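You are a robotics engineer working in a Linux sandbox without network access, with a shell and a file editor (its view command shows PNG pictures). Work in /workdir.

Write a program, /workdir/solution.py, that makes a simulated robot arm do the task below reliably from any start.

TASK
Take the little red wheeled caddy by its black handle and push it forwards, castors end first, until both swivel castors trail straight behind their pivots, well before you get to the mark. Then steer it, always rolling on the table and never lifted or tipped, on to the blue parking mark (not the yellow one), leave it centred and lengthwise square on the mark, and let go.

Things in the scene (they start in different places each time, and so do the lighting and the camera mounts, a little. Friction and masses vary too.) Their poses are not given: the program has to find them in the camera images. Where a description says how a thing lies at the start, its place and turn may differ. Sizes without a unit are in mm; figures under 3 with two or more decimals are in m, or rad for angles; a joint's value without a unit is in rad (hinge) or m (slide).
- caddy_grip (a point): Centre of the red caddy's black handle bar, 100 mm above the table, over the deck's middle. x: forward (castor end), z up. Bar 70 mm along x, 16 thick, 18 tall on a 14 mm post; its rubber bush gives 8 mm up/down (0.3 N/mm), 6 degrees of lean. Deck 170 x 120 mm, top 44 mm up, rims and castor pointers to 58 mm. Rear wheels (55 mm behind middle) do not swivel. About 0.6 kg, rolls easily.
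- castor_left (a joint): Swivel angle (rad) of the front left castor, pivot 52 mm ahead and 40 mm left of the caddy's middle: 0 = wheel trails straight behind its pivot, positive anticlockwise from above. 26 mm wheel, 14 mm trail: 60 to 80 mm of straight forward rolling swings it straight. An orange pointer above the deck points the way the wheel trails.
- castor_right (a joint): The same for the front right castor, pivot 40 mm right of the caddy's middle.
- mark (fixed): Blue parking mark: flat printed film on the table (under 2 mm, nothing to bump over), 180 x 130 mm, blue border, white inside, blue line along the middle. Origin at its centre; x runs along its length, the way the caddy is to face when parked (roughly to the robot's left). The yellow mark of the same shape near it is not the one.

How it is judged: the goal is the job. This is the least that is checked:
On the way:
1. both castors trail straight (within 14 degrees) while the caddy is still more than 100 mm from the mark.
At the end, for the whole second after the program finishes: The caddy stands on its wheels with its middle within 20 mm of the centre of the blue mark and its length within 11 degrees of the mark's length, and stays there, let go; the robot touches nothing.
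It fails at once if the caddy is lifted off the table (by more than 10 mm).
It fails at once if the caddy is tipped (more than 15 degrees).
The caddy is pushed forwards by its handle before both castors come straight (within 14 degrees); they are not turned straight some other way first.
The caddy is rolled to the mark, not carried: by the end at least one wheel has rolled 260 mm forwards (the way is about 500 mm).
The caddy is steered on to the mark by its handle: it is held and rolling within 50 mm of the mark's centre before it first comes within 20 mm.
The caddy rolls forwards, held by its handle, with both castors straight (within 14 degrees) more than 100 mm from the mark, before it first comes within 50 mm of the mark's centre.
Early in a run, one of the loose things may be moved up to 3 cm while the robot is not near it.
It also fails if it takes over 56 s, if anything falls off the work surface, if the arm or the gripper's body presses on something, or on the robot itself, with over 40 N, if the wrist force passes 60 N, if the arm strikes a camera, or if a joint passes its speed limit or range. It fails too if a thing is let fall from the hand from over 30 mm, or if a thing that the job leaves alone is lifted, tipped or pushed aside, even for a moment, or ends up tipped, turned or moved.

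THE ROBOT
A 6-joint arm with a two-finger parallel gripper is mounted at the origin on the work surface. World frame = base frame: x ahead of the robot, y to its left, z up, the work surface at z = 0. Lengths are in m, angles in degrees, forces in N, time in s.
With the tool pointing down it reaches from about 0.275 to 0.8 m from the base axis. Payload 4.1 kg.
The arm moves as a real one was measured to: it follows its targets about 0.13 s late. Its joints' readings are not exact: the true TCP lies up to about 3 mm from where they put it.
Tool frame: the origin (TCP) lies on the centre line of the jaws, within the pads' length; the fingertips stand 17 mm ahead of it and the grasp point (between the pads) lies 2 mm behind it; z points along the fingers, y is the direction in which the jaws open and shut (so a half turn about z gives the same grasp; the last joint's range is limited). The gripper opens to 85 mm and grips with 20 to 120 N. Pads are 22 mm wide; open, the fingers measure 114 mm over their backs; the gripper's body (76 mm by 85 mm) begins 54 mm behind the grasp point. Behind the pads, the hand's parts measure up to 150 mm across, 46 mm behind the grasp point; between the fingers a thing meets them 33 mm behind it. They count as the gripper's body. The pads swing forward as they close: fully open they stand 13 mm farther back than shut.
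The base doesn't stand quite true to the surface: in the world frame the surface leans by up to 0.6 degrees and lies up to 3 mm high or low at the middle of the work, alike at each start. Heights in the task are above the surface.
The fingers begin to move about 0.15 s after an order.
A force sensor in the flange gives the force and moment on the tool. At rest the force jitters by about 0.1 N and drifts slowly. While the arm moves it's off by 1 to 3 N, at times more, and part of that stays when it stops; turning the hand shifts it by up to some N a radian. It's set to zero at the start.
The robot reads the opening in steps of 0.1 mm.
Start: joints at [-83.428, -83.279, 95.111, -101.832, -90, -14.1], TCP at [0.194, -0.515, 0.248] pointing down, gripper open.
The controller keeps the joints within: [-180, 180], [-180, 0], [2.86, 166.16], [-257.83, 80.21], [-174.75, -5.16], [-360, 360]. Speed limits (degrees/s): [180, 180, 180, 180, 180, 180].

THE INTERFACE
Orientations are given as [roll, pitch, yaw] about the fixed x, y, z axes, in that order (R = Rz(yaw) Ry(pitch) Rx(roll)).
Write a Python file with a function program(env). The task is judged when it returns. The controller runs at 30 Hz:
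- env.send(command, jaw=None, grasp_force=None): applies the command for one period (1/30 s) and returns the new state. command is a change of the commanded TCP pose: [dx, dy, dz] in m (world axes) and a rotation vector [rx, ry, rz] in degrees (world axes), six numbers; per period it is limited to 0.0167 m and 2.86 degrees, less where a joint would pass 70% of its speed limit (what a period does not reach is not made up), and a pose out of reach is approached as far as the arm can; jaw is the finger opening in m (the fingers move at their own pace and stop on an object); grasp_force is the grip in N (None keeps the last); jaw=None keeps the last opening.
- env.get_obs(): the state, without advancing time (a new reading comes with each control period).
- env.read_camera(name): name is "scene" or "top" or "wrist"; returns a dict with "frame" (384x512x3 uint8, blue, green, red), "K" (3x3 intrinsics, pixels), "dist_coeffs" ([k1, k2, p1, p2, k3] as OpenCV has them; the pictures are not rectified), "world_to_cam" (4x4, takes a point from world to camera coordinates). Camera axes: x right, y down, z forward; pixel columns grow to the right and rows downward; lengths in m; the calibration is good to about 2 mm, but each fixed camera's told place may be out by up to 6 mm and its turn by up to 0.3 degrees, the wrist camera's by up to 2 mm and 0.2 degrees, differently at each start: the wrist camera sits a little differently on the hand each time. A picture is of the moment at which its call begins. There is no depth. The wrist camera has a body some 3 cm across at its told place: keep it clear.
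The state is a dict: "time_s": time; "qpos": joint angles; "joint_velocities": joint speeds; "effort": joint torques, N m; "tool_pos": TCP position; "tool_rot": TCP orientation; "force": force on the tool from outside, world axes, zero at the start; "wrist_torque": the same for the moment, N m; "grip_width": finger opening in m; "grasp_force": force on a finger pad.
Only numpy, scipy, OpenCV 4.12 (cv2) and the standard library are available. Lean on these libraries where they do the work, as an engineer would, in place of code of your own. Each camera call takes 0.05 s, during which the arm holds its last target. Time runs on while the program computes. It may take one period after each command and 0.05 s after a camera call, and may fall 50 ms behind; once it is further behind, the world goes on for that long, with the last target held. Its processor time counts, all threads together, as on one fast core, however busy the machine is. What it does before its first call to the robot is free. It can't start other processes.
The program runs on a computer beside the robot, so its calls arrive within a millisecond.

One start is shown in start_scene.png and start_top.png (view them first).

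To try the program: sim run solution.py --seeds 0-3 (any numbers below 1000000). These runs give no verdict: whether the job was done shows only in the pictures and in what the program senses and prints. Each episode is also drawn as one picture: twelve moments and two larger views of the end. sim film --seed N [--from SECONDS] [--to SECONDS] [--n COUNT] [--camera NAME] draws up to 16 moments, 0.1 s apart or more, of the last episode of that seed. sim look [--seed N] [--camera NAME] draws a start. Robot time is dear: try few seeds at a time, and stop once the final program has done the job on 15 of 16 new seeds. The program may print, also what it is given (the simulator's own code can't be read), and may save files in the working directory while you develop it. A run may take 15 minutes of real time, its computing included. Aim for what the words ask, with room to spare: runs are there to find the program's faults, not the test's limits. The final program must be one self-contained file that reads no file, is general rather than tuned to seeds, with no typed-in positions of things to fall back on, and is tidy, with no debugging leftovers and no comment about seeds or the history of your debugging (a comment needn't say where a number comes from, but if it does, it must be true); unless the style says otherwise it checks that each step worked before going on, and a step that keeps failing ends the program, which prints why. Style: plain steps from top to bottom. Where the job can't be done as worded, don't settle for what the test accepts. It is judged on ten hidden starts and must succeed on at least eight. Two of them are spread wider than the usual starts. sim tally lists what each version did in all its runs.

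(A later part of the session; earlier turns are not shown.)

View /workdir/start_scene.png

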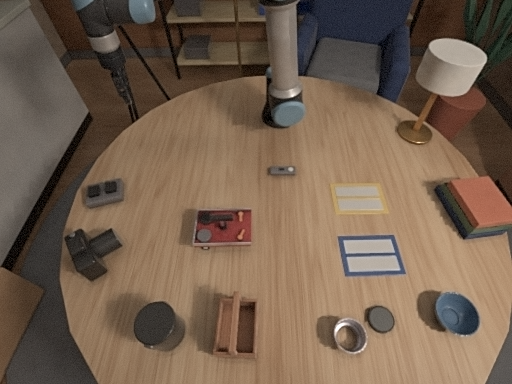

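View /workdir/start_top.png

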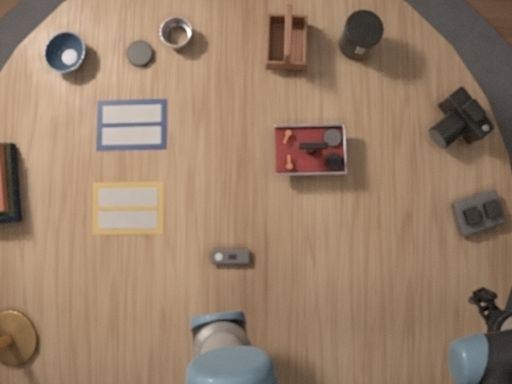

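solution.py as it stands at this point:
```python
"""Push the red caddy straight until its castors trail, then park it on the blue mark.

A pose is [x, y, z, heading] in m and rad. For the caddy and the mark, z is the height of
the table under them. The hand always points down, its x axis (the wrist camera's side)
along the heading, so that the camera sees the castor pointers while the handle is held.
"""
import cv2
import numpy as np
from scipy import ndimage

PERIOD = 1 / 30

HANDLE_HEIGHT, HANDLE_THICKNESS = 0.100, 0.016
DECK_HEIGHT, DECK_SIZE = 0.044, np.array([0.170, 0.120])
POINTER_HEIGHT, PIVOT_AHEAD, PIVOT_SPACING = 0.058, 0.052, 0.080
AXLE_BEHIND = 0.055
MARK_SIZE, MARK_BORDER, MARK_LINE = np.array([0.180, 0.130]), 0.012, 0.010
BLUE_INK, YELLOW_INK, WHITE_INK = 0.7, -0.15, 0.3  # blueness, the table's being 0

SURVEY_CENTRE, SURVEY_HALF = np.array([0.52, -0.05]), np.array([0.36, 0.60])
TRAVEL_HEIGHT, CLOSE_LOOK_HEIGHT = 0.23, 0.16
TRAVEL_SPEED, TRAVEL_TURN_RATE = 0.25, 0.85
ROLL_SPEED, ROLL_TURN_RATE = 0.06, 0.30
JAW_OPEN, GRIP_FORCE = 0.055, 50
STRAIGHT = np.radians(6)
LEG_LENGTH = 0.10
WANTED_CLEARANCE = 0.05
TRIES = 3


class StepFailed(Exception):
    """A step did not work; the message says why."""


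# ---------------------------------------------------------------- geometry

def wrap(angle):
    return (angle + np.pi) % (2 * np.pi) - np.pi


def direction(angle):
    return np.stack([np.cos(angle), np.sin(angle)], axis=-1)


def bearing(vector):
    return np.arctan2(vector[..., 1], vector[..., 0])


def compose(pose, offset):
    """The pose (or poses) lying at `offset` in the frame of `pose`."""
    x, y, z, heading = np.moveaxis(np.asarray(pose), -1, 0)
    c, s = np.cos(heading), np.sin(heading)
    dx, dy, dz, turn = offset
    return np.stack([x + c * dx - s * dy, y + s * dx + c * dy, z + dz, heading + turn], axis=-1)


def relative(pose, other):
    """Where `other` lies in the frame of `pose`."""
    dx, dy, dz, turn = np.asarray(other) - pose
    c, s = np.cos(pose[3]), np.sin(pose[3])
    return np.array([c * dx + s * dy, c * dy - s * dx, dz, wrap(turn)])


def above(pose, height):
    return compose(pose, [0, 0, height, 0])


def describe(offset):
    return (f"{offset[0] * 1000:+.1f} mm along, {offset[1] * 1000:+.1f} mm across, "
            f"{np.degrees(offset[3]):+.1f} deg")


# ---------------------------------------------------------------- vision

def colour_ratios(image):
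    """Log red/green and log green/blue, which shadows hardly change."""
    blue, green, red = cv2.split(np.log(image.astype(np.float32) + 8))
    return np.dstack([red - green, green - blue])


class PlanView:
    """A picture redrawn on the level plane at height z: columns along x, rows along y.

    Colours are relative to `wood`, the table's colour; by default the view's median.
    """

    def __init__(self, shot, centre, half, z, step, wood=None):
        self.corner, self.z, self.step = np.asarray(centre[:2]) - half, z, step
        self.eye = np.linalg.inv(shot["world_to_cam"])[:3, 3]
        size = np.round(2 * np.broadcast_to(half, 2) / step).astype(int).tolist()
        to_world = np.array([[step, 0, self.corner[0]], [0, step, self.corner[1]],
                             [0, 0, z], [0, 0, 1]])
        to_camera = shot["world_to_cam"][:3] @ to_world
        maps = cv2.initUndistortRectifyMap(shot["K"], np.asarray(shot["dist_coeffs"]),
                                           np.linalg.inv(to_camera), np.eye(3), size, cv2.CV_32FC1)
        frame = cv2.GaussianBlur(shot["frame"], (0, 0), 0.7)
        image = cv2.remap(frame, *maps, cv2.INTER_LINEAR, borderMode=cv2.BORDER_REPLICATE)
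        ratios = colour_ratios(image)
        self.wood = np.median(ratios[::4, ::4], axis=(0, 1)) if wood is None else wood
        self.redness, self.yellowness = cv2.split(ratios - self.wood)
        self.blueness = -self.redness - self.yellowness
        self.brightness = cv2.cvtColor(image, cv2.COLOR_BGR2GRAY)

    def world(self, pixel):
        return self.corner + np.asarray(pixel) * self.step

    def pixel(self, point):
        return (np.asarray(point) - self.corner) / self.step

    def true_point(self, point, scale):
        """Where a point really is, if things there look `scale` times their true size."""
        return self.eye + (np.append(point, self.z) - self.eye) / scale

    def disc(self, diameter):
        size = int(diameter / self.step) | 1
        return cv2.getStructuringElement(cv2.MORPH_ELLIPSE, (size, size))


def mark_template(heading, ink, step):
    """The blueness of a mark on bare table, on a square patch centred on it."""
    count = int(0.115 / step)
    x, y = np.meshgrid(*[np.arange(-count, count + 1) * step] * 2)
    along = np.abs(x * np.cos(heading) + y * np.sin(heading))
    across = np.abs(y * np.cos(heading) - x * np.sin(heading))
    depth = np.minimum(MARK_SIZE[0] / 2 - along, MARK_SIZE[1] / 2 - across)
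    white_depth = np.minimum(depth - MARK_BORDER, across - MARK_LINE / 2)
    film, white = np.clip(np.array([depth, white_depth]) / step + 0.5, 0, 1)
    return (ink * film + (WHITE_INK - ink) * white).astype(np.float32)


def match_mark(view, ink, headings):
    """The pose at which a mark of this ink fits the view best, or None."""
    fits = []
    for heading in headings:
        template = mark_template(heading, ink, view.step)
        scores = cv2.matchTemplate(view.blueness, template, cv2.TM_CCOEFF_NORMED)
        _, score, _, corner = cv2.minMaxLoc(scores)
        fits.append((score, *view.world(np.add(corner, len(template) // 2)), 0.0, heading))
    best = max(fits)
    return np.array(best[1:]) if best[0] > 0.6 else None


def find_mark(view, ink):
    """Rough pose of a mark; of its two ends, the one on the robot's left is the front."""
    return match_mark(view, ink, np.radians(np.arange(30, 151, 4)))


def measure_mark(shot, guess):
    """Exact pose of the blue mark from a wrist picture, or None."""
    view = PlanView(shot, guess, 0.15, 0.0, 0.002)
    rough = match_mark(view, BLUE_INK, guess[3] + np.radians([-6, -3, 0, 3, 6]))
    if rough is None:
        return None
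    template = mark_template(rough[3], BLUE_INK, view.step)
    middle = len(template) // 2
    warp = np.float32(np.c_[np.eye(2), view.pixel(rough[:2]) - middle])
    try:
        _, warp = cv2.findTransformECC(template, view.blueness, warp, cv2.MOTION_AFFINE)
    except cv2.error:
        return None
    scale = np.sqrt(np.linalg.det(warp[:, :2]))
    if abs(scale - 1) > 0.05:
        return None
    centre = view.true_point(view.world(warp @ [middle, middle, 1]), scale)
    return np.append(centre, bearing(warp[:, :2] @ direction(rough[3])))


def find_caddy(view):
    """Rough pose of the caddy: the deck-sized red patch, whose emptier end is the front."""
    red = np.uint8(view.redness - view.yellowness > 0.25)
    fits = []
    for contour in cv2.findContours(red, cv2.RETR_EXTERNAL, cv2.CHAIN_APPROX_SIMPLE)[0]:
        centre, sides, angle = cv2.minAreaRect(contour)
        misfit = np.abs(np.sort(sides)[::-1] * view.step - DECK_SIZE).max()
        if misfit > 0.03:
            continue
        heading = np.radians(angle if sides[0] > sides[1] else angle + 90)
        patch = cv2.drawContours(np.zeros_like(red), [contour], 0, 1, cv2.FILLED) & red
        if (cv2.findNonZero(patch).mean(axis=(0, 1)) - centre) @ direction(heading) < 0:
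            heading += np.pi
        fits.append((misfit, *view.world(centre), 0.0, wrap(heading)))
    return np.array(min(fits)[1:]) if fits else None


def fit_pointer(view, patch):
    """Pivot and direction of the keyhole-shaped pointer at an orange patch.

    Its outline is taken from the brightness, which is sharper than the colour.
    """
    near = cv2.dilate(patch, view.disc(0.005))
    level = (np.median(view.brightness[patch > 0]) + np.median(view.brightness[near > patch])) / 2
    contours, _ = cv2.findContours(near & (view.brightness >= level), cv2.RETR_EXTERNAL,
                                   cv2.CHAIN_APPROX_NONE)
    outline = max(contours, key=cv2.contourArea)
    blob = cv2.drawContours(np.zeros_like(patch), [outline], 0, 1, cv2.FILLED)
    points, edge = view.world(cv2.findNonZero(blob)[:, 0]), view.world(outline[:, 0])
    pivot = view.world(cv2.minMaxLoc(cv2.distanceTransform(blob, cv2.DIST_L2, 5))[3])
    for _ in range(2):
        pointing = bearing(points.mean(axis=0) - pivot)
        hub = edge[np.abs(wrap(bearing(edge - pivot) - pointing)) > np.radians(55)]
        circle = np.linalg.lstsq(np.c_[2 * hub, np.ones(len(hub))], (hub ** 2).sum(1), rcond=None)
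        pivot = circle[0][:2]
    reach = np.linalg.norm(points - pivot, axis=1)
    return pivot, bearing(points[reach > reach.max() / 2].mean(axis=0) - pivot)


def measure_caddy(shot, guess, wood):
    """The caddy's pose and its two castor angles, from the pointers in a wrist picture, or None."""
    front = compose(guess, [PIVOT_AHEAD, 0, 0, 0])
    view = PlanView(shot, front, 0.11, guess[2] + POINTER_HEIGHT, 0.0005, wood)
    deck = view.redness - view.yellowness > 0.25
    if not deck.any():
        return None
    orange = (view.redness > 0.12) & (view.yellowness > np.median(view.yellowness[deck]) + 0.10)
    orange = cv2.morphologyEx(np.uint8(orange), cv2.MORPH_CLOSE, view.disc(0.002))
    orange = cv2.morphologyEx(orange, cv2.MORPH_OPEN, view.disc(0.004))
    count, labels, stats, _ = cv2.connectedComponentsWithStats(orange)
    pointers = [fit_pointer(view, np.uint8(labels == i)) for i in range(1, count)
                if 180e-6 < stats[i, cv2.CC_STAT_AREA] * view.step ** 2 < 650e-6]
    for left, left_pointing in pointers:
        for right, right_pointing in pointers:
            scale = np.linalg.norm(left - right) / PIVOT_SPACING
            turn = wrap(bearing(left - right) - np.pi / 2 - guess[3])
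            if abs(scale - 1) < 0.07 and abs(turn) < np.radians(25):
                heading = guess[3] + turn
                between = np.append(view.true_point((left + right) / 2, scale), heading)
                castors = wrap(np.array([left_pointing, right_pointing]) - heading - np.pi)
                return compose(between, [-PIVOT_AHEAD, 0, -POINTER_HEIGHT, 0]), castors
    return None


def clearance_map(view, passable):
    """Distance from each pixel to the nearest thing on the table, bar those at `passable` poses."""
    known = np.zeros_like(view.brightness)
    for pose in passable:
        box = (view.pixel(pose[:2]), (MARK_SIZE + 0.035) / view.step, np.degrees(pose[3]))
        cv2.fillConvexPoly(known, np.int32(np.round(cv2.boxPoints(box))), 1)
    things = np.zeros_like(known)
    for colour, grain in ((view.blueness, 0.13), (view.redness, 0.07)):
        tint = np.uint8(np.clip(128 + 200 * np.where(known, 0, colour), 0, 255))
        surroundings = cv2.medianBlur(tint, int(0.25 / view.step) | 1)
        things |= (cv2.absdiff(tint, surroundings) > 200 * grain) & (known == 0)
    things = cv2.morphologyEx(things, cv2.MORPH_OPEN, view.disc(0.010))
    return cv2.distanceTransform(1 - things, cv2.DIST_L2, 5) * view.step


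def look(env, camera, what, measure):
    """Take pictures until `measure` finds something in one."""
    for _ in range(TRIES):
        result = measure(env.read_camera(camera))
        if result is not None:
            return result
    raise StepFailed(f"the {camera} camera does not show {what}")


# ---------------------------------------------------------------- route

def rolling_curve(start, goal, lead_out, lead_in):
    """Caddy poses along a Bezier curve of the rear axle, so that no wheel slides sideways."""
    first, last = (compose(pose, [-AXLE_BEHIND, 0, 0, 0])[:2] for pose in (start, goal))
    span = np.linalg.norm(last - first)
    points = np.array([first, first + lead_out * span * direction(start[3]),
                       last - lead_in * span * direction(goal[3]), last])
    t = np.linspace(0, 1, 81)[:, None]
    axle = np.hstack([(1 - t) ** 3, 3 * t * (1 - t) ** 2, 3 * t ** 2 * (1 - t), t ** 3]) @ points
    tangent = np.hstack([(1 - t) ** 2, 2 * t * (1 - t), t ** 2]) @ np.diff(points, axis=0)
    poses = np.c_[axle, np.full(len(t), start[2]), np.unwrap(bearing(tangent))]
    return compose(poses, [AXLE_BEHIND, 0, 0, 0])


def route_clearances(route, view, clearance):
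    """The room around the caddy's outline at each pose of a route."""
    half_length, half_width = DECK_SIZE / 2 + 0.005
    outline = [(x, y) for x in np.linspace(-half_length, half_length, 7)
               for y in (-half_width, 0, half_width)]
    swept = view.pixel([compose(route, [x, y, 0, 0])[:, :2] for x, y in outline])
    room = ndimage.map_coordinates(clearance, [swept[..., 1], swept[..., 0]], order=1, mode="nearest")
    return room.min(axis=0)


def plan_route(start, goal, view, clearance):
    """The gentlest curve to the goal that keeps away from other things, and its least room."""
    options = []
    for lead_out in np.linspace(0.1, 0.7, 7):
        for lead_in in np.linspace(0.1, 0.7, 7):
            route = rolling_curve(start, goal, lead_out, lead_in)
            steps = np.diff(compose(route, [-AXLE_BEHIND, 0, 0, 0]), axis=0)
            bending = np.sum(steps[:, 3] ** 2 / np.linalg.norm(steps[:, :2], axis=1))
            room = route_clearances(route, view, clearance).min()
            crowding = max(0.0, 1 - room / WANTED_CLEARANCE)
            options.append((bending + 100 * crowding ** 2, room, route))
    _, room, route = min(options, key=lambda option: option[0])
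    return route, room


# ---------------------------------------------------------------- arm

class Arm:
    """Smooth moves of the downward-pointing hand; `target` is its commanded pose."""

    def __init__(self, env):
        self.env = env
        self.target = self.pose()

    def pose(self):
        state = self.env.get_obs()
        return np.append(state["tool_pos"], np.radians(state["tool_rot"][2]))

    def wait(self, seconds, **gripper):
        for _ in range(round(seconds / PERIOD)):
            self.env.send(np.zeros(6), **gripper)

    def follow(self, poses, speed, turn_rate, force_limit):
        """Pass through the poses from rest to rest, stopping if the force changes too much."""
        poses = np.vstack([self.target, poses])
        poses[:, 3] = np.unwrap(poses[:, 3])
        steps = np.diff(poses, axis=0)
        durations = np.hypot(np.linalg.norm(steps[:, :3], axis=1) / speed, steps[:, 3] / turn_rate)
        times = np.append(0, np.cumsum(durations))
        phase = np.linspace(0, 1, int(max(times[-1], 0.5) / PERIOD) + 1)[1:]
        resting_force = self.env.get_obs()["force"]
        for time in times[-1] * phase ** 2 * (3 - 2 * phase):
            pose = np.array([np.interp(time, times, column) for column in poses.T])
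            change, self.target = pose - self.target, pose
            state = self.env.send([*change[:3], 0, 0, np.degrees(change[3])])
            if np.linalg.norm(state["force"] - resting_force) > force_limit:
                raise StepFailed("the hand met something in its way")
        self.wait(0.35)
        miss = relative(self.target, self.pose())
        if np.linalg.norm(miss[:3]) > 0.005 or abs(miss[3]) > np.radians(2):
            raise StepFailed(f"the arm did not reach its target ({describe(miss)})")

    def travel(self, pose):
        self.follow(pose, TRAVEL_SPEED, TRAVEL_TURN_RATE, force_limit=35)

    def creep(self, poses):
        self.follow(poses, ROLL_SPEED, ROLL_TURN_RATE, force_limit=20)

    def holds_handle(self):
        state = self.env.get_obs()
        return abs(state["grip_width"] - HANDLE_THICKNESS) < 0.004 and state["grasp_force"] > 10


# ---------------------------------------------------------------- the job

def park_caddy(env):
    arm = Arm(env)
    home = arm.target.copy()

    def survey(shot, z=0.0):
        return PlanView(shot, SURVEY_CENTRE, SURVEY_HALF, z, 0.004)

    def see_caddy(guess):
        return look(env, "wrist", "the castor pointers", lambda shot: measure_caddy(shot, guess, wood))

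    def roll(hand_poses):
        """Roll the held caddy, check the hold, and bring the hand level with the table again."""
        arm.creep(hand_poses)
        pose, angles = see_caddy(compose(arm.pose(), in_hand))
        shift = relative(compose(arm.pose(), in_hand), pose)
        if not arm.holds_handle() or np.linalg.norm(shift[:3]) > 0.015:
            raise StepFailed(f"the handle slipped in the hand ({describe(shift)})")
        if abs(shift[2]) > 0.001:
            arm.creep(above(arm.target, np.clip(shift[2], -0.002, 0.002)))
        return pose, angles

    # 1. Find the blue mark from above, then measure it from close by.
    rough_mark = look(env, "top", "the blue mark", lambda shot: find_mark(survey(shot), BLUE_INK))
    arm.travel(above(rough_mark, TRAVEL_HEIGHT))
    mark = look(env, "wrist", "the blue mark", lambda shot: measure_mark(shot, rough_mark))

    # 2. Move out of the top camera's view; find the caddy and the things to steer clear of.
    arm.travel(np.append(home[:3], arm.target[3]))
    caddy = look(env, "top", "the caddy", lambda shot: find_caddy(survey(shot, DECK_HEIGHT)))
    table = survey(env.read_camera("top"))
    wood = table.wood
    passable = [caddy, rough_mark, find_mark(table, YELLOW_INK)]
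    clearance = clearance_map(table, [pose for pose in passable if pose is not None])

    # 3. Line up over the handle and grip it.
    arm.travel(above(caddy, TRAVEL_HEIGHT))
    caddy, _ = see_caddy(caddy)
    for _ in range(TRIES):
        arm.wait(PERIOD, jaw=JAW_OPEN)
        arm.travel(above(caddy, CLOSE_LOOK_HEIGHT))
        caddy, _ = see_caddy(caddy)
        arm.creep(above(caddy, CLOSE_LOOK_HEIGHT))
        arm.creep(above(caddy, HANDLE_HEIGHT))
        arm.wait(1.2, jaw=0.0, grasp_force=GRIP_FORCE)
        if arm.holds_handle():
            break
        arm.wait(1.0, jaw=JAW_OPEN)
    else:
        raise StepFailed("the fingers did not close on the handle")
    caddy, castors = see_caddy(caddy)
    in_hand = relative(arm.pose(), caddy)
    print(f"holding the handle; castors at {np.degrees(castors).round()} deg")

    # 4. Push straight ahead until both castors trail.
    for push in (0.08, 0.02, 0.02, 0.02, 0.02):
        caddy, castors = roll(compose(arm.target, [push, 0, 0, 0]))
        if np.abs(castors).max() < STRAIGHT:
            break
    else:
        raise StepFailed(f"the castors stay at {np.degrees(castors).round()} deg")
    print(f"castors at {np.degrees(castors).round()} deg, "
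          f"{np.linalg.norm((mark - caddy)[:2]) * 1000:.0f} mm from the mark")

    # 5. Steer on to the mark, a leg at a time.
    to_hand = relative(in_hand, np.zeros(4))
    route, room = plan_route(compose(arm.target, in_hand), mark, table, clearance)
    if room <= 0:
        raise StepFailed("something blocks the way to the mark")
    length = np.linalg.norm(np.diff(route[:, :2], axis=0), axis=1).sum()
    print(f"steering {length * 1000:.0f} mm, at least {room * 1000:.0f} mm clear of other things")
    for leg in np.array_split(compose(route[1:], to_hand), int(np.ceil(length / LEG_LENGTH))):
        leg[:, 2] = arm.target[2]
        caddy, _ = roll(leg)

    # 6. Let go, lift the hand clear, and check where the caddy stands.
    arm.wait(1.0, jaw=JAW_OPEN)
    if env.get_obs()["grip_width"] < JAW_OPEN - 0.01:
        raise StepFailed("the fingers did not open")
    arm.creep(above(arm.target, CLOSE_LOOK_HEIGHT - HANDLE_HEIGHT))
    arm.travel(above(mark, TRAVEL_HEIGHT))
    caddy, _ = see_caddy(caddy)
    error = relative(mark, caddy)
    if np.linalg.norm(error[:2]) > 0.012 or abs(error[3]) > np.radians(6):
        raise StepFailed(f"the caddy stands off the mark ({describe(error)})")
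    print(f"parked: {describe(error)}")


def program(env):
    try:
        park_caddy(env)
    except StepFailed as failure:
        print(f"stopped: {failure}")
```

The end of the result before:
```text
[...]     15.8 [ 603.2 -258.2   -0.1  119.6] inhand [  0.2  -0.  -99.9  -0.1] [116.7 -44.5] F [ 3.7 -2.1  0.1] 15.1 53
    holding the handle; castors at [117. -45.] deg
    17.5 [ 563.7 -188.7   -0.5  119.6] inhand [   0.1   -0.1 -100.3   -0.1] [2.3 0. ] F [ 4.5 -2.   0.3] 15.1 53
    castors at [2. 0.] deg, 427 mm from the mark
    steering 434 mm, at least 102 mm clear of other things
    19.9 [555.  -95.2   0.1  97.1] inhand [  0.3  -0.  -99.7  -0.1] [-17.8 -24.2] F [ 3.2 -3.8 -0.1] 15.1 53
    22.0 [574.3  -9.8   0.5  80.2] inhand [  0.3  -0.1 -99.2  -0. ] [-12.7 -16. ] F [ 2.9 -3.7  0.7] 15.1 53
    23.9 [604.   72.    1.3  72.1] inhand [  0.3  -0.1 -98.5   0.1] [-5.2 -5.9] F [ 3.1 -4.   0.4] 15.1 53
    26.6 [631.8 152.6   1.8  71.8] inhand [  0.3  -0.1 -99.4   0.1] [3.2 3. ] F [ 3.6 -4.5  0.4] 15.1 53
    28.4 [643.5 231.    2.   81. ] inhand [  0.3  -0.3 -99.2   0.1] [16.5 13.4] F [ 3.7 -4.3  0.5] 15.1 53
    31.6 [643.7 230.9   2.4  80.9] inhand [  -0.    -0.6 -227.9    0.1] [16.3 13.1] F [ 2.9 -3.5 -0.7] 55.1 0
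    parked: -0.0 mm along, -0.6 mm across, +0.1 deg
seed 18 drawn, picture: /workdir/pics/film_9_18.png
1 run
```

```bash
cd /workdir; cat > an3.py <<'E'
from solution import *
import glob,pickle
rng=np.random.default_rng(0);bad=0;n=0;E=[]
for f in sorted(glob.glob('d/b_*')):
    S,_=pickle.load(open(f,'rb'))
    for gain,cast,veil in [(1,0,0),(.5,0,0),(1.25,0,0),(1,.12,0),(1,-.12,0),(.85,0,30),(.6,.1,10)]:
        def P(c): return dict(c,frame=np.clip(c['frame']*gain*np.array([1-cast,1,1+cast])+veil+rng.normal(0,3,c['frame'].shape),0,255).astype(np.uint8))
        sv=lambda s,z=0:PlanView(P(s),SURVEY_CENTRE,SURVEY_HALF,z,.004)
        m=find_mark(sv(S[0][1]),BLUE_INK);mm=measure_mark(P(S[1][1]),m);c=find_caddy(sv(S[2][1],.044));t=sv(S[3][1])
        if mm is None or c is None: print('fail',f,gain,cast,veil,mm,c);continue
        w0=PlanView(S[3][1],SURVEY_CENTRE,SURVEY_HALF,0,.004).wood
        for nme,s,o in S[4:-2]:
            g=np.r_[o['tool_pos'][:2],0,np.radians(o['tool_rot'][2])]
            r0=measure_caddy(s,g,w0);r=measure_caddy(P(s),g,t.wood);n+=1
            if r is None: bad+=1;print('none',f,gain,cast,veil,o['time_s'])
            else:E.append(np.r_[relative(r0[0],r[0])*[1e3,1e3,1e3,57],np.degrees(wrap(r[1]-r0[1]))])
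print(bad,n,np.abs(E).max(0).round(1))
E
python3 an3.py; sim film --seed 10 --from 24 --to 31 --n 8 --camera scene
```

```text
none d/b_1799220062746.pkl 1.25 0 0 19.1
none d/b_1799220062746.pkl 1.25 0 0 20.8833
fail d/b_1799220202497.pkl 0.85 0 30 [ 0.6175272   0.2664323  -0.00152651  1.4840862 ] None
none d/b_1799220338304.pkl 1.25 0 0 15.7833
none d/b_1799220338304.pkl 1.25 0 0 17.5
none d/b_1799220338304.pkl 1.25 0 0 19.9167
none d/b_1799220338304.pkl 1.25 0 0 28.3833
6 339 [  8.   15.1   7.7  16.6  16.7 162.3]
picture: /workdir/pics/part_0_10.png
```

```bash
cd /workdir; sed -i 's/else:E.append(\(.*\))$/else:\n                e=\1\n                if np.abs(e).max()>3: print("out",f,gain,cast,veil,round(o["time_s"],1),e.round(1))\n                E.append(e)/' an3.py; python3 an3.py
cat > an4.py <<'E'
from solution import *
import glob,pickle
rows=[]
for f in sorted(glob.glob('d/b_*')):
    S,_=pickle.load(open(f,'rb'));w0=PlanView(S[3][1],SURVEY_CENTRE,SURVEY_HALF,0,.004).wood
    v=PlanView(S[2][1],SURVEY_CENTRE,SURVEY_HALF,0.044,.004);d=v.redness-v.yellowness;print(f,w0,np.percentile(d[d>.15],[25,50,75,90]).round(2))
    for i in (4,7,-4):
        _,s,o=S[i];print('   ',s['frame'].mean().round(),np.percentile(s['frame'][...,2],[99,99.8]))
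    rows.append(np.vstack([S[i][1]['frame'][30:260,100:420] for i in (4,7,-4)]))
cv2.imwrite('m.png',np.hstack(rows))
E
python3 an4.py
```

View /workdir/m.png

View /workdir/pics/part_0_10.png

```text
out d/b_1799219947839.pkl 1.25 0 0 23.9 [  -8.    15.1    7.7  -16.6   16.7 -162.3]
none d/b_1799220062746.pkl 1.25 0 0 19.1
none d/b_1799220062746.pkl 1.25 0 0 20.8833
fail d/b_1799220202497.pkl 0.85 0 30 [ 0.6175272   0.2664323  -0.00152651  1.4840862 ] None
none d/b_1799220338304.pkl 1.25 0 0 15.7833
none d/b_1799220338304.pkl 1.25 0 0 17.5
none d/b_1799220338304.pkl 1.25 0 0 19.9167
out d/b_1799220338304.pkl 1.25 0 0 22.0 [-0.3  0.5  2.6 -1.1  1.  -4. ]
none d/b_1799220338304.pkl 1.25 0 0 28.3833
6 339 [  8.   15.1   7.7  16.6  16.7 162.3]
d/b_1799219814745.pkl [0.20810556 0.22476816] [0.19 0.38 0.61 0.66]
    113.0 [189. 206.]
    127.0 [222. 250.]
    132.0 [225. 240.]
d/b_1799219947839.pkl [0.2043004  0.22705746] [0.24 0.45 0.58 0.62]
    115.0 [197. 208.]
    136.0 [237. 250.]
    137.0 [232. 242.]
d/b_1799220062746.pkl [0.21786642 0.23361492] [0.18 0.38 0.62 0.66]
    115.0 [193. 198.]
    134.0 [237. 242.]
    133.0 [229. 235.]
d/b_1799220202497.pkl [0.20359898 0.22137213] [0.21 0.4  0.53 0.56]
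    112.0 [185.    200.786]
    131.0 [225. 232.]
    131.0 [228. 241.]
d/b_1799220338304.pkl [0.17783737 0.22314358] [0.25 0.29 0.55 0.62]
    116.0 [200. 211.]
    140.0 [244. 252.]
    134.0 [235. 246.]
```

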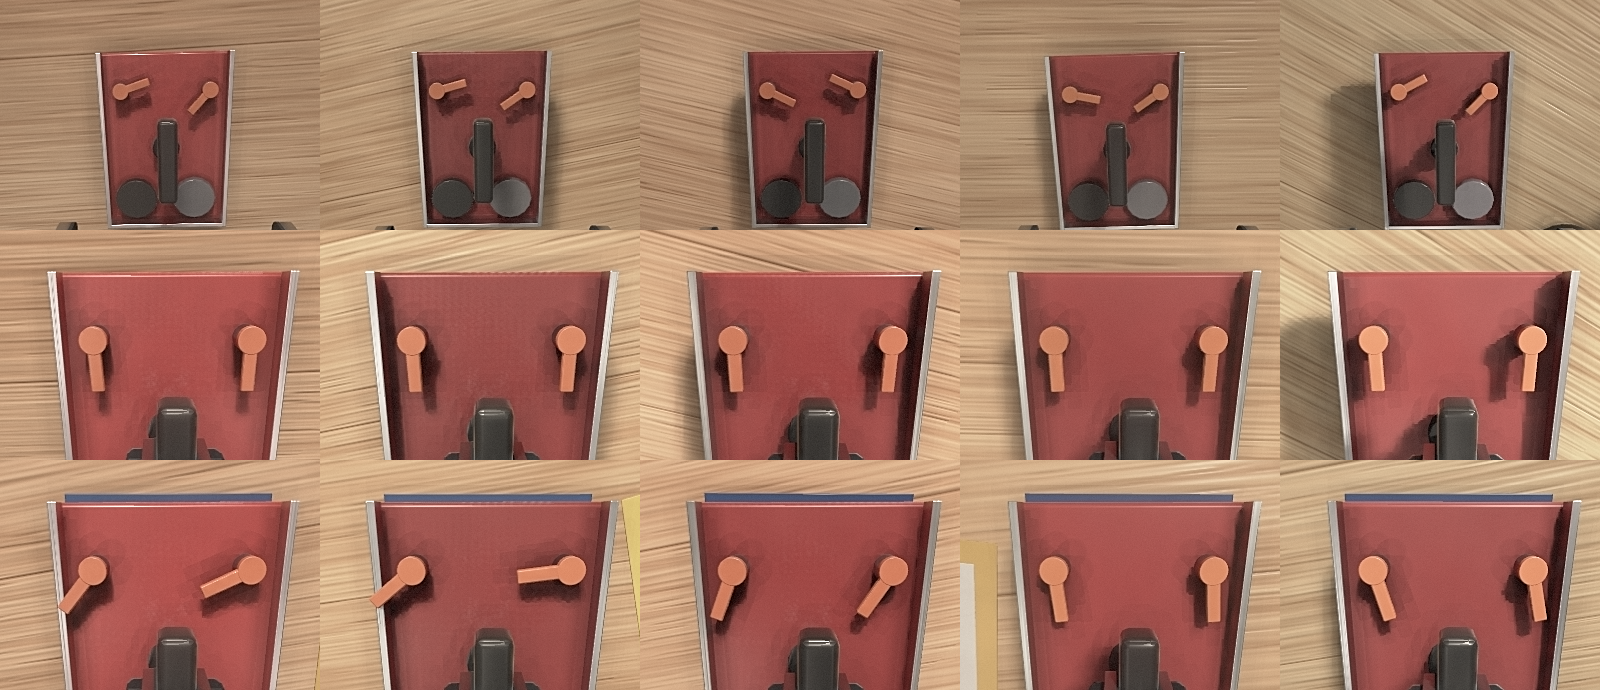

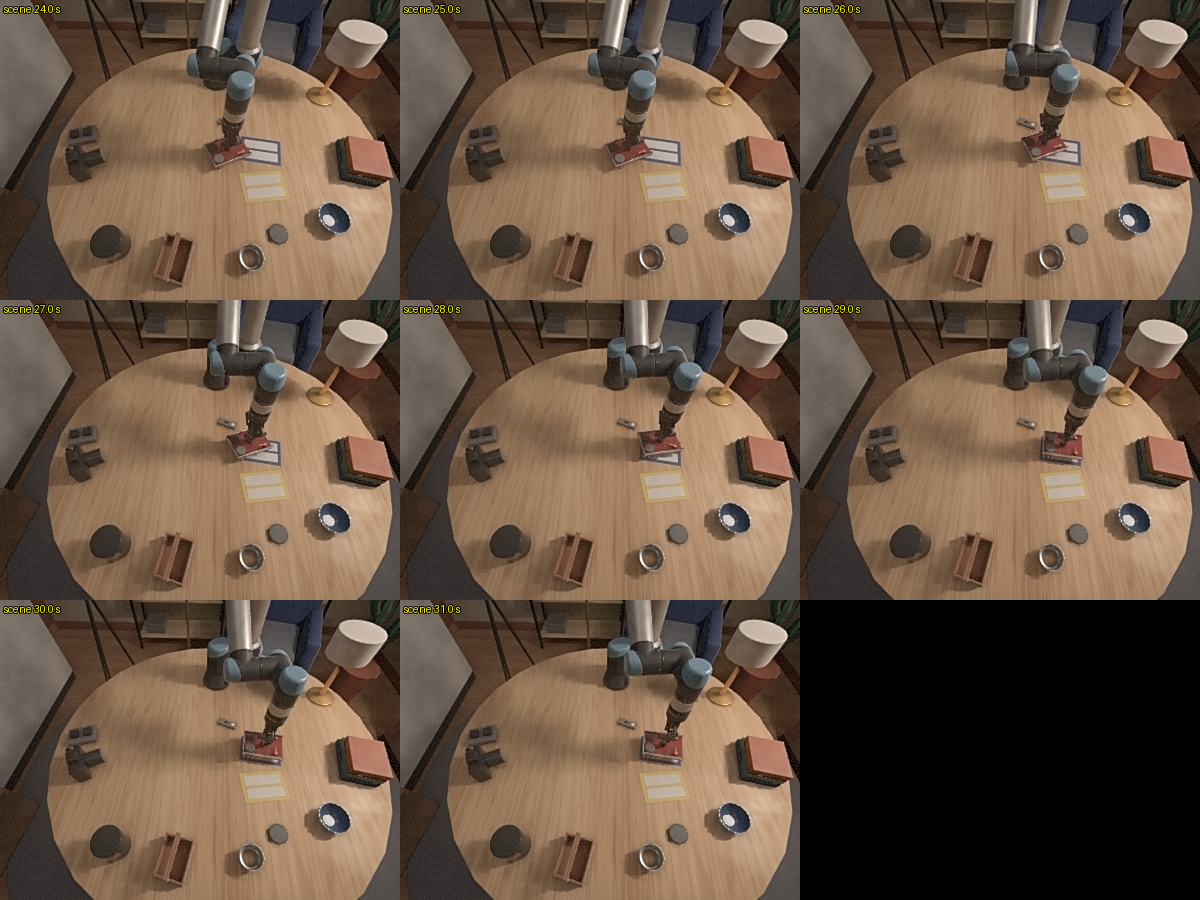

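```bash
cd /workdir; python3 - <<'E'
s=open('solution.py').read()
a=s.index("    deck = view.redness - view.yellowness > 0.25");b=s.index("    orange = cv2.morphologyEx(np.uint8")
s=s[:a]+'''    patches = red_patches(view)
    if not patches:
        return None
    outline = cv2.convexHull(max(patches, key=cv2.contourArea))
    deck = cv2.fillConvexPoly(np.zeros_like(view.brightness), outline, 1) > 0
    orange = (deck & (view.yellowness > np.median(view.yellowness[deck]) + 0.10)
              & (view.brightness > np.median(view.brightness[deck])))
'''+s[b:]
s=s.replace('''def find_caddy(view):
    """Rough pose of the caddy: the deck-sized red patch, whose emptier end is the front."""
    red = np.uint8(view.redness - view.yellowness > 0.25)
    fits = []
    for contour in cv2.findContours(red, cv2.RETR_EXTERNAL, cv2.CHAIN_APPROX_SIMPLE)[0]:
''','''def red_mask(view):
    return np.uint8(view.redness - view.yellowness > 0.2)


def red_patches(view):
    return cv2.findContours(red_mask(view), cv2.RETR_EXTERNAL, cv2.CHAIN_APPROX_SIMPLE)[0]


def find_caddy(view):
    """Rough pose of the caddy: the deck-sized red patch, whose emptier end is the front."""
    red = red_mask(view)
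    fits = []
    for contour in red_patches(view):
''')
open('solution.py','w').write(s)
E
sed -i 's/(1.25,0,0),/(1.25,0,0),(1.45,0,0),/' an3.py; python3 an3.py; python3 an.py | cut -c1-130
cat > an4.py <<'E'
from solution import *
import glob,pickle
S,_=pickle.load(open('d/b_1799220202497.pkl','rb'));s=S[2][1];R=[]
for g,v in((1,0),(.85,30)):
    w=PlanView(dict(s,frame=np.uint8(np.clip(s['frame']*g+v,0,255))),SURVEY_CENTRE,SURVEY_HALF,0.044,.004)
    R+=[w.brightness,red_mask(w)*255];print(find_caddy(w))
cv2.imwrite('m.png',cv2.resize(np.hstack(R),None,fx=2,fy=2))
E
python3 an4.py
```

View /workdir/m.png

```text
none d/b_1799219814745.pkl 0.85 0 30 10.75
1 400 [0.1 0.1 0.5 0.1 1.  0.3]
[0.62   0.226  0.     1.7802] [0.436 0.274 0.    1.501] [0.1985 0.2357] 0.22149793799999995
[ 0.6223  0.2178 -0.0015  1.7589]
[ 0.541  -0.3236  0.      1.1903] [ 0.5638 -0.3335  0.      1.1903]
(array([ 0.5677, -0.3421, -0.0024,  1.1956]), array([ 1.8902, -1.7562])) 0.0585224310000001
(array([ 0.5677, -0.3419, -0.0021,  1.1954]), array([ 1.8931, -1.7576])) 0.05896689199999994
[0.62   0.218  0.     1.6406] [0.432  0.198  0.     1.4312] [0.1892 0.2215] 0.2307141800000001
[ 0.6164  0.2201 -0.0006  1.6117]
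[ 0.5339 -0.3994  0.      1.5308] [ 0.556  -0.406   0.      1.5708]
(array([ 0.5532, -0.4024, -0.0023,  1.5486]), array([ 1.588 , -1.1033])) 0.0602388239999998
(array([ 0.5534, -0.4023, -0.0023,  1.5491]), array([ 1.5894, -1.1035])) 0.056692854000000015
pics/look_1.png [0.588  0.246  0.     1.7802] [0.404  0.286  0.     1.5708] [ 0.536 -0.308  0.     1.249] 0.097 0.097 0.11
pics/look_2.png [0.416  0.238  0.     1.4312] [0.616  0.278  0.     1.3614] [ 0.48   -0.36    0.      1.5708] 0.052 0.04 0.11
pics/look_3.png [0.62   0.218  0.     1.6406] [0.432  0.198  0.     1.4312] [ 0.536  -0.398   0.      1.5708] 0.085 0.085 0.13
pics/look_4.png [0.428  0.23   0.     1.4312] [0.604  0.218  0.     1.4312] [ 0.516  -0.16    0.      1.5708] 0.04 0.025 0.14
pics/look_5.png [0.596 0.246 0.    1.501] [0.428  0.282  0.     1.4312] [ 0.592  -0.3     0.      1.6615] 0.1 0.1 0.12
pics/look_6.png [0.416 0.242 0.    1.501] [0.616 0.27  0.    1.501] [ 0.5551 -0.2906  0.      1.3734] 0.053 0.05 0.13
pics/look_8.png [0.608  0.262  0.     1.4312] [0.428  0.266  0.     1.7104] [ 0.4621 -0.3826  0.      1.4801] 0.092 0.092 0.14
pics/look_9.png [0.424  0.31   0.     1.7104] [0.628 0.254 0.    1.501] [ 0.5566 -0.3291  0.      1.4464] 0.131 0.13 0.16
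pics/look_10.png [0.596  0.29   0.     1.7104] [0.42   0.226  0.     1.7802] [ 0.546  -0.1812  0.      1.344 ] 0.079 0.079 0.13
pics/look_11.png [0.464  0.23   0.     1.4312] [0.64   0.222  0.     1.7104] [ 0.6122 -0.2752  0.      1.3734] 0.046 0.018 0.15
pics/look_12.png [0.4    0.226  0.     1.4312] [0.584  0.27   0.     1.4312] [ 0.6028 -0.2206  0.      1.8491] 0.054 0.069 0.14
pics/look_13.png [0.604  0.234  0.     1.4312] [0.412  0.298  0.     1.4312] [ 0.543  -0.218   0.      1.6208] 0.101 0.101 0.14
pics/look_14.png [0.596 0.286 0.    1.501] [0.432  0.274  0.     1.4312] [ 0.5395 -0.3001  0.      1.6263] 0.09 0.09 0.14
pics/look_15.png [0.64   0.262  0.     1.7104] [0.456  0.246  0.     1.6406] [ 0.4698 -0.3339  0.      1.6108] 0.074 0.08 0.15
pics/look_16.png [0.44   0.258  0.     1.4312] [0.624 0.198 0.    1.501] [ 0.5323 -0.1663  0.      1.6421] 0.097 0.097 0.14
pics/look_17.png [0.588  0.19   0.     1.5708] [0.404  0.218  0.     1.7802] [ 0.4852 -0.1807  0.      1.5208] 0.07 0.069 0.15
pics/look_18.png [0.444 0.202 0.    1.501] [0.616  0.222  0.     1.6406] [ 0.4275 -0.2872  0.      1.3521] 0.053 0.053 0.13
pics/look_19.png [0.648  0.234  0.     1.4312] [0.448  0.25   0.     1.5708] [ 0.6017 -0.2834  0.      2.0832] 0.097 0.1 0.15
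[ 0.546      -0.34        0.          1.57079633]
[ 0.546      -0.34        0.          1.57079633]
```

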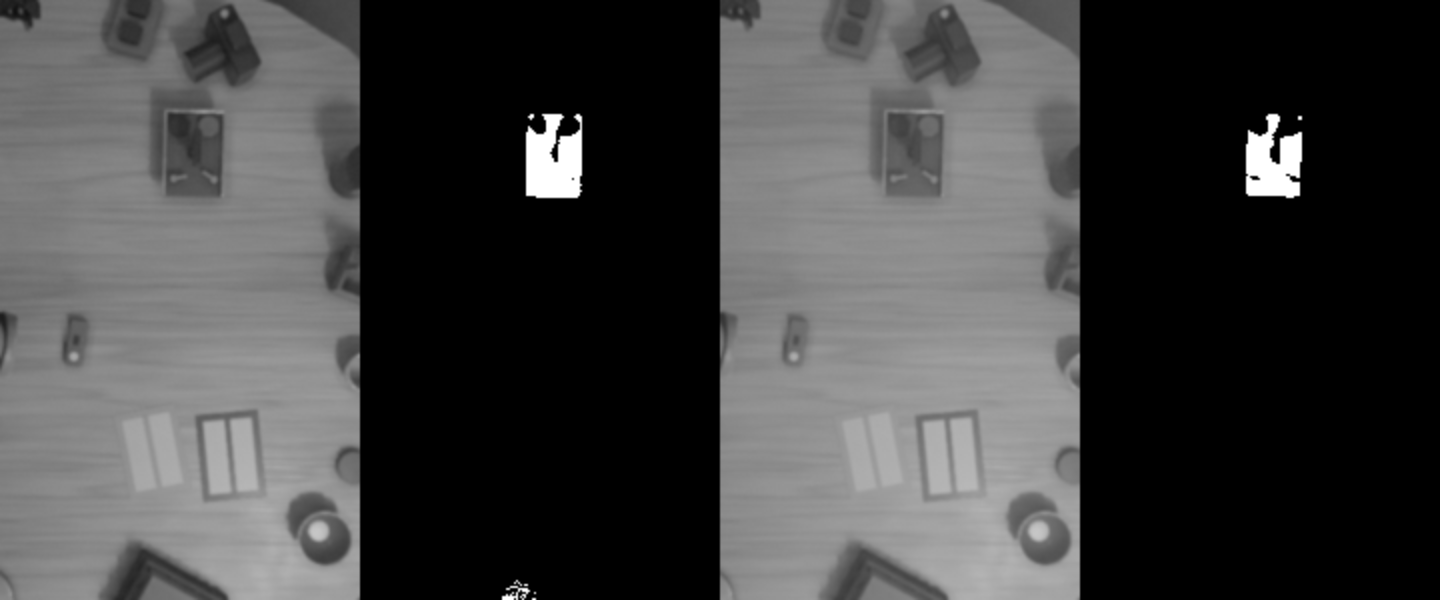

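```bash
cd /workdir; sim run solution.py --seeds 100-103; sim run solution.py --seeds 104-107
```

```text
seed 100: ran (32.47 s)
  peaks (forces smoothed over 0.04 s; joint_speed as a share of its limit): {'wrist_N': 2.22, 'joint_speed': 0.34}
  printed:
    holding the handle; castors at [ 91. -75.] deg
    castors at [ 1. -1.] deg, 455 mm from the mark
    steering 462 mm, at least 55 mm clear of other things
    parked: -0.1 mm along, +0.1 mm across, -0.0 deg
seed 101: ran (35.92 s)
  peaks (forces smoothed over 0.04 s; joint_speed as a share of its limit): {'wrist_N': 2.13, 'joint_speed': 0.29}
  printed:
    holding the handle; castors at [ 44. -49.] deg
    castors at [ 0. -0.] deg, 554 mm from the mark
    steering 557 mm, at least 68 mm clear of other things
    parked: -0.1 mm along, -0.4 mm across, +0.0 deg
seed 102: ran (31.32 s)
  peaks (forces smoothed over 0.04 s; joint_speed as a share of its limit): {'wrist_N': 2.13, 'joint_speed': 0.35}
  printed:
    holding the handle; castors at [ 87. -47.] deg
    castors at [1. 0.] deg, 374 mm from the mark
    steering 390 mm, at least 9 mm clear of other things
    parked: +0.1 mm along, -0.3 mm across, +0.2 deg
seed 103: ran (31.12 s)
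  peaks (forces smoothed over 0.04 s; joint_speed as a share of its limit): {'wrist_N': 2.12, 'joint_speed': 0.28}
  printed:
    holding the handle; castors at [ 123. -100.] deg
    castors at [ 2. -1.] deg, 348 mm from the mark
    steering 359 mm, at least 55 mm clear of other things
    parked: -0.3 mm along, -0.7 mm across, +0.0 deg
seed 100 drawn, picture: /workdir/pics/film_13_100.png
seed 101 drawn, picture: /workdir/pics/film_13_101.png
seed 102 drawn, picture: /workdir/pics/film_13_102.png
seed 103 drawn, picture: /workdir/pics/film_13_103.png
4 run
seed 104: ran (31.07 s)
  peaks (forces smoothed over 0.04 s; joint_speed as a share of its limit): {'wrist_N': 1.91, 'joint_speed': 0.35}
  printed:
    holding the handle; castors at [ 111. -108.] deg
    castors at [ 2. -1.] deg, 414 mm from the mark
    steering 419 mm, at least 71 mm clear of other things
    parked: -0.0 mm along, -0.3 mm across, +0.2 deg
seed 105: ran (33.63 s)
  peaks (forces smoothed over 0.04 s; joint_speed as a share of its limit): {'wrist_N': 1.8, 'joint_speed': 0.35}
  printed:
    holding the handle; castors at [ 63. -98.] deg
    castors at [ 1. -1.] deg, 474 mm from the mark
    steering 483 mm, at least 82 mm clear of other things
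    parked: +0.0 mm along, -0.1 mm across, +0.3 deg
seed 106: ran (34.82 s)
  peaks (forces smoothed over 0.04 s; joint_speed as a share of its limit): {'wrist_N': 2.04, 'joint_speed': 0.28}
  printed:
    holding the handle; castors at [  54. -102.] deg
    castors at [ 1. -1.] deg, 495 mm from the mark
    steering 502 mm, at least 90 mm clear of other things
    parked: -0.1 mm along, -0.1 mm across, -0.1 deg
seed 107: ran (34.12 s)
  peaks (forces smoothed over 0.04 s; joint_speed as a share of its limit): {'wrist_N': 2.0, 'joint_speed': 0.34}
  printed:
    holding the handle; castors at [ 50. -65.] deg
    castors at [ 1. -1.] deg, 575 mm from the mark
    steering 578 mm, at least 87 mm clear of other things
    parked: +0.1 mm along, +0.0 mm across, +0.3 deg
seed 104 drawn, picture: /workdir/pics/film_17_104.png
seed 105 drawn, picture: /workdir/pics/film_17_105.png
seed 106 drawn, picture: /workdir/pics/film_17_106.png
seed 107 drawn, picture: /workdir/pics/film_17_107.png
4 run
```

View /workdir/pics/film_13_102.png

```bash
cd /workdir; sim look --seed 102 --camera top; sim film --seed 102 --from 20 --to 27 --n 12 --camera scene
```

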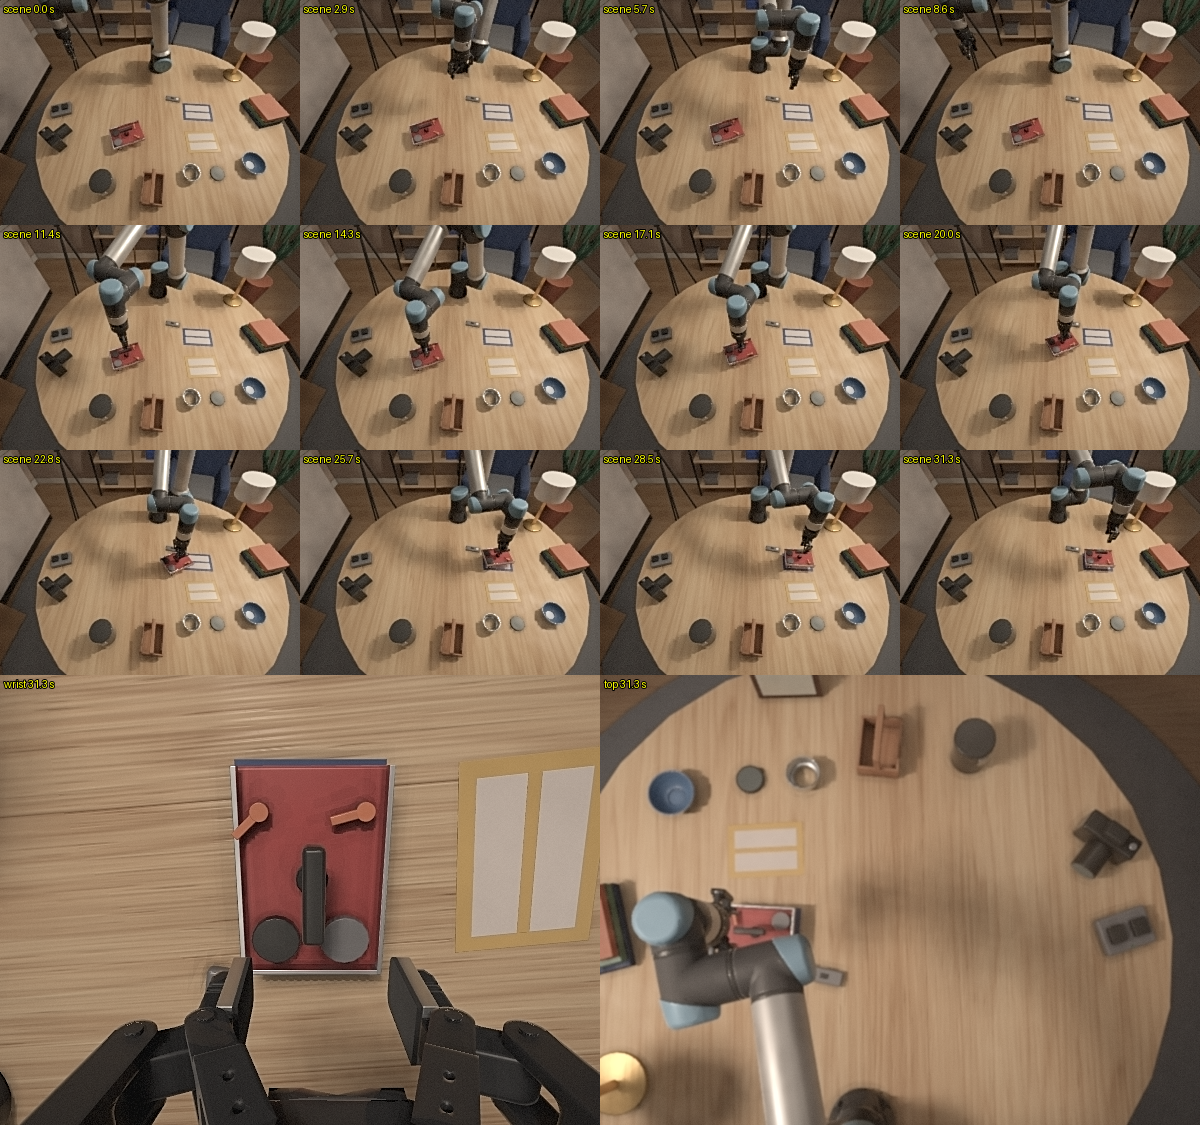

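```text
picture: /workdir/pics/look_20.png
picture: /workdir/pics/part_1_102.png
```

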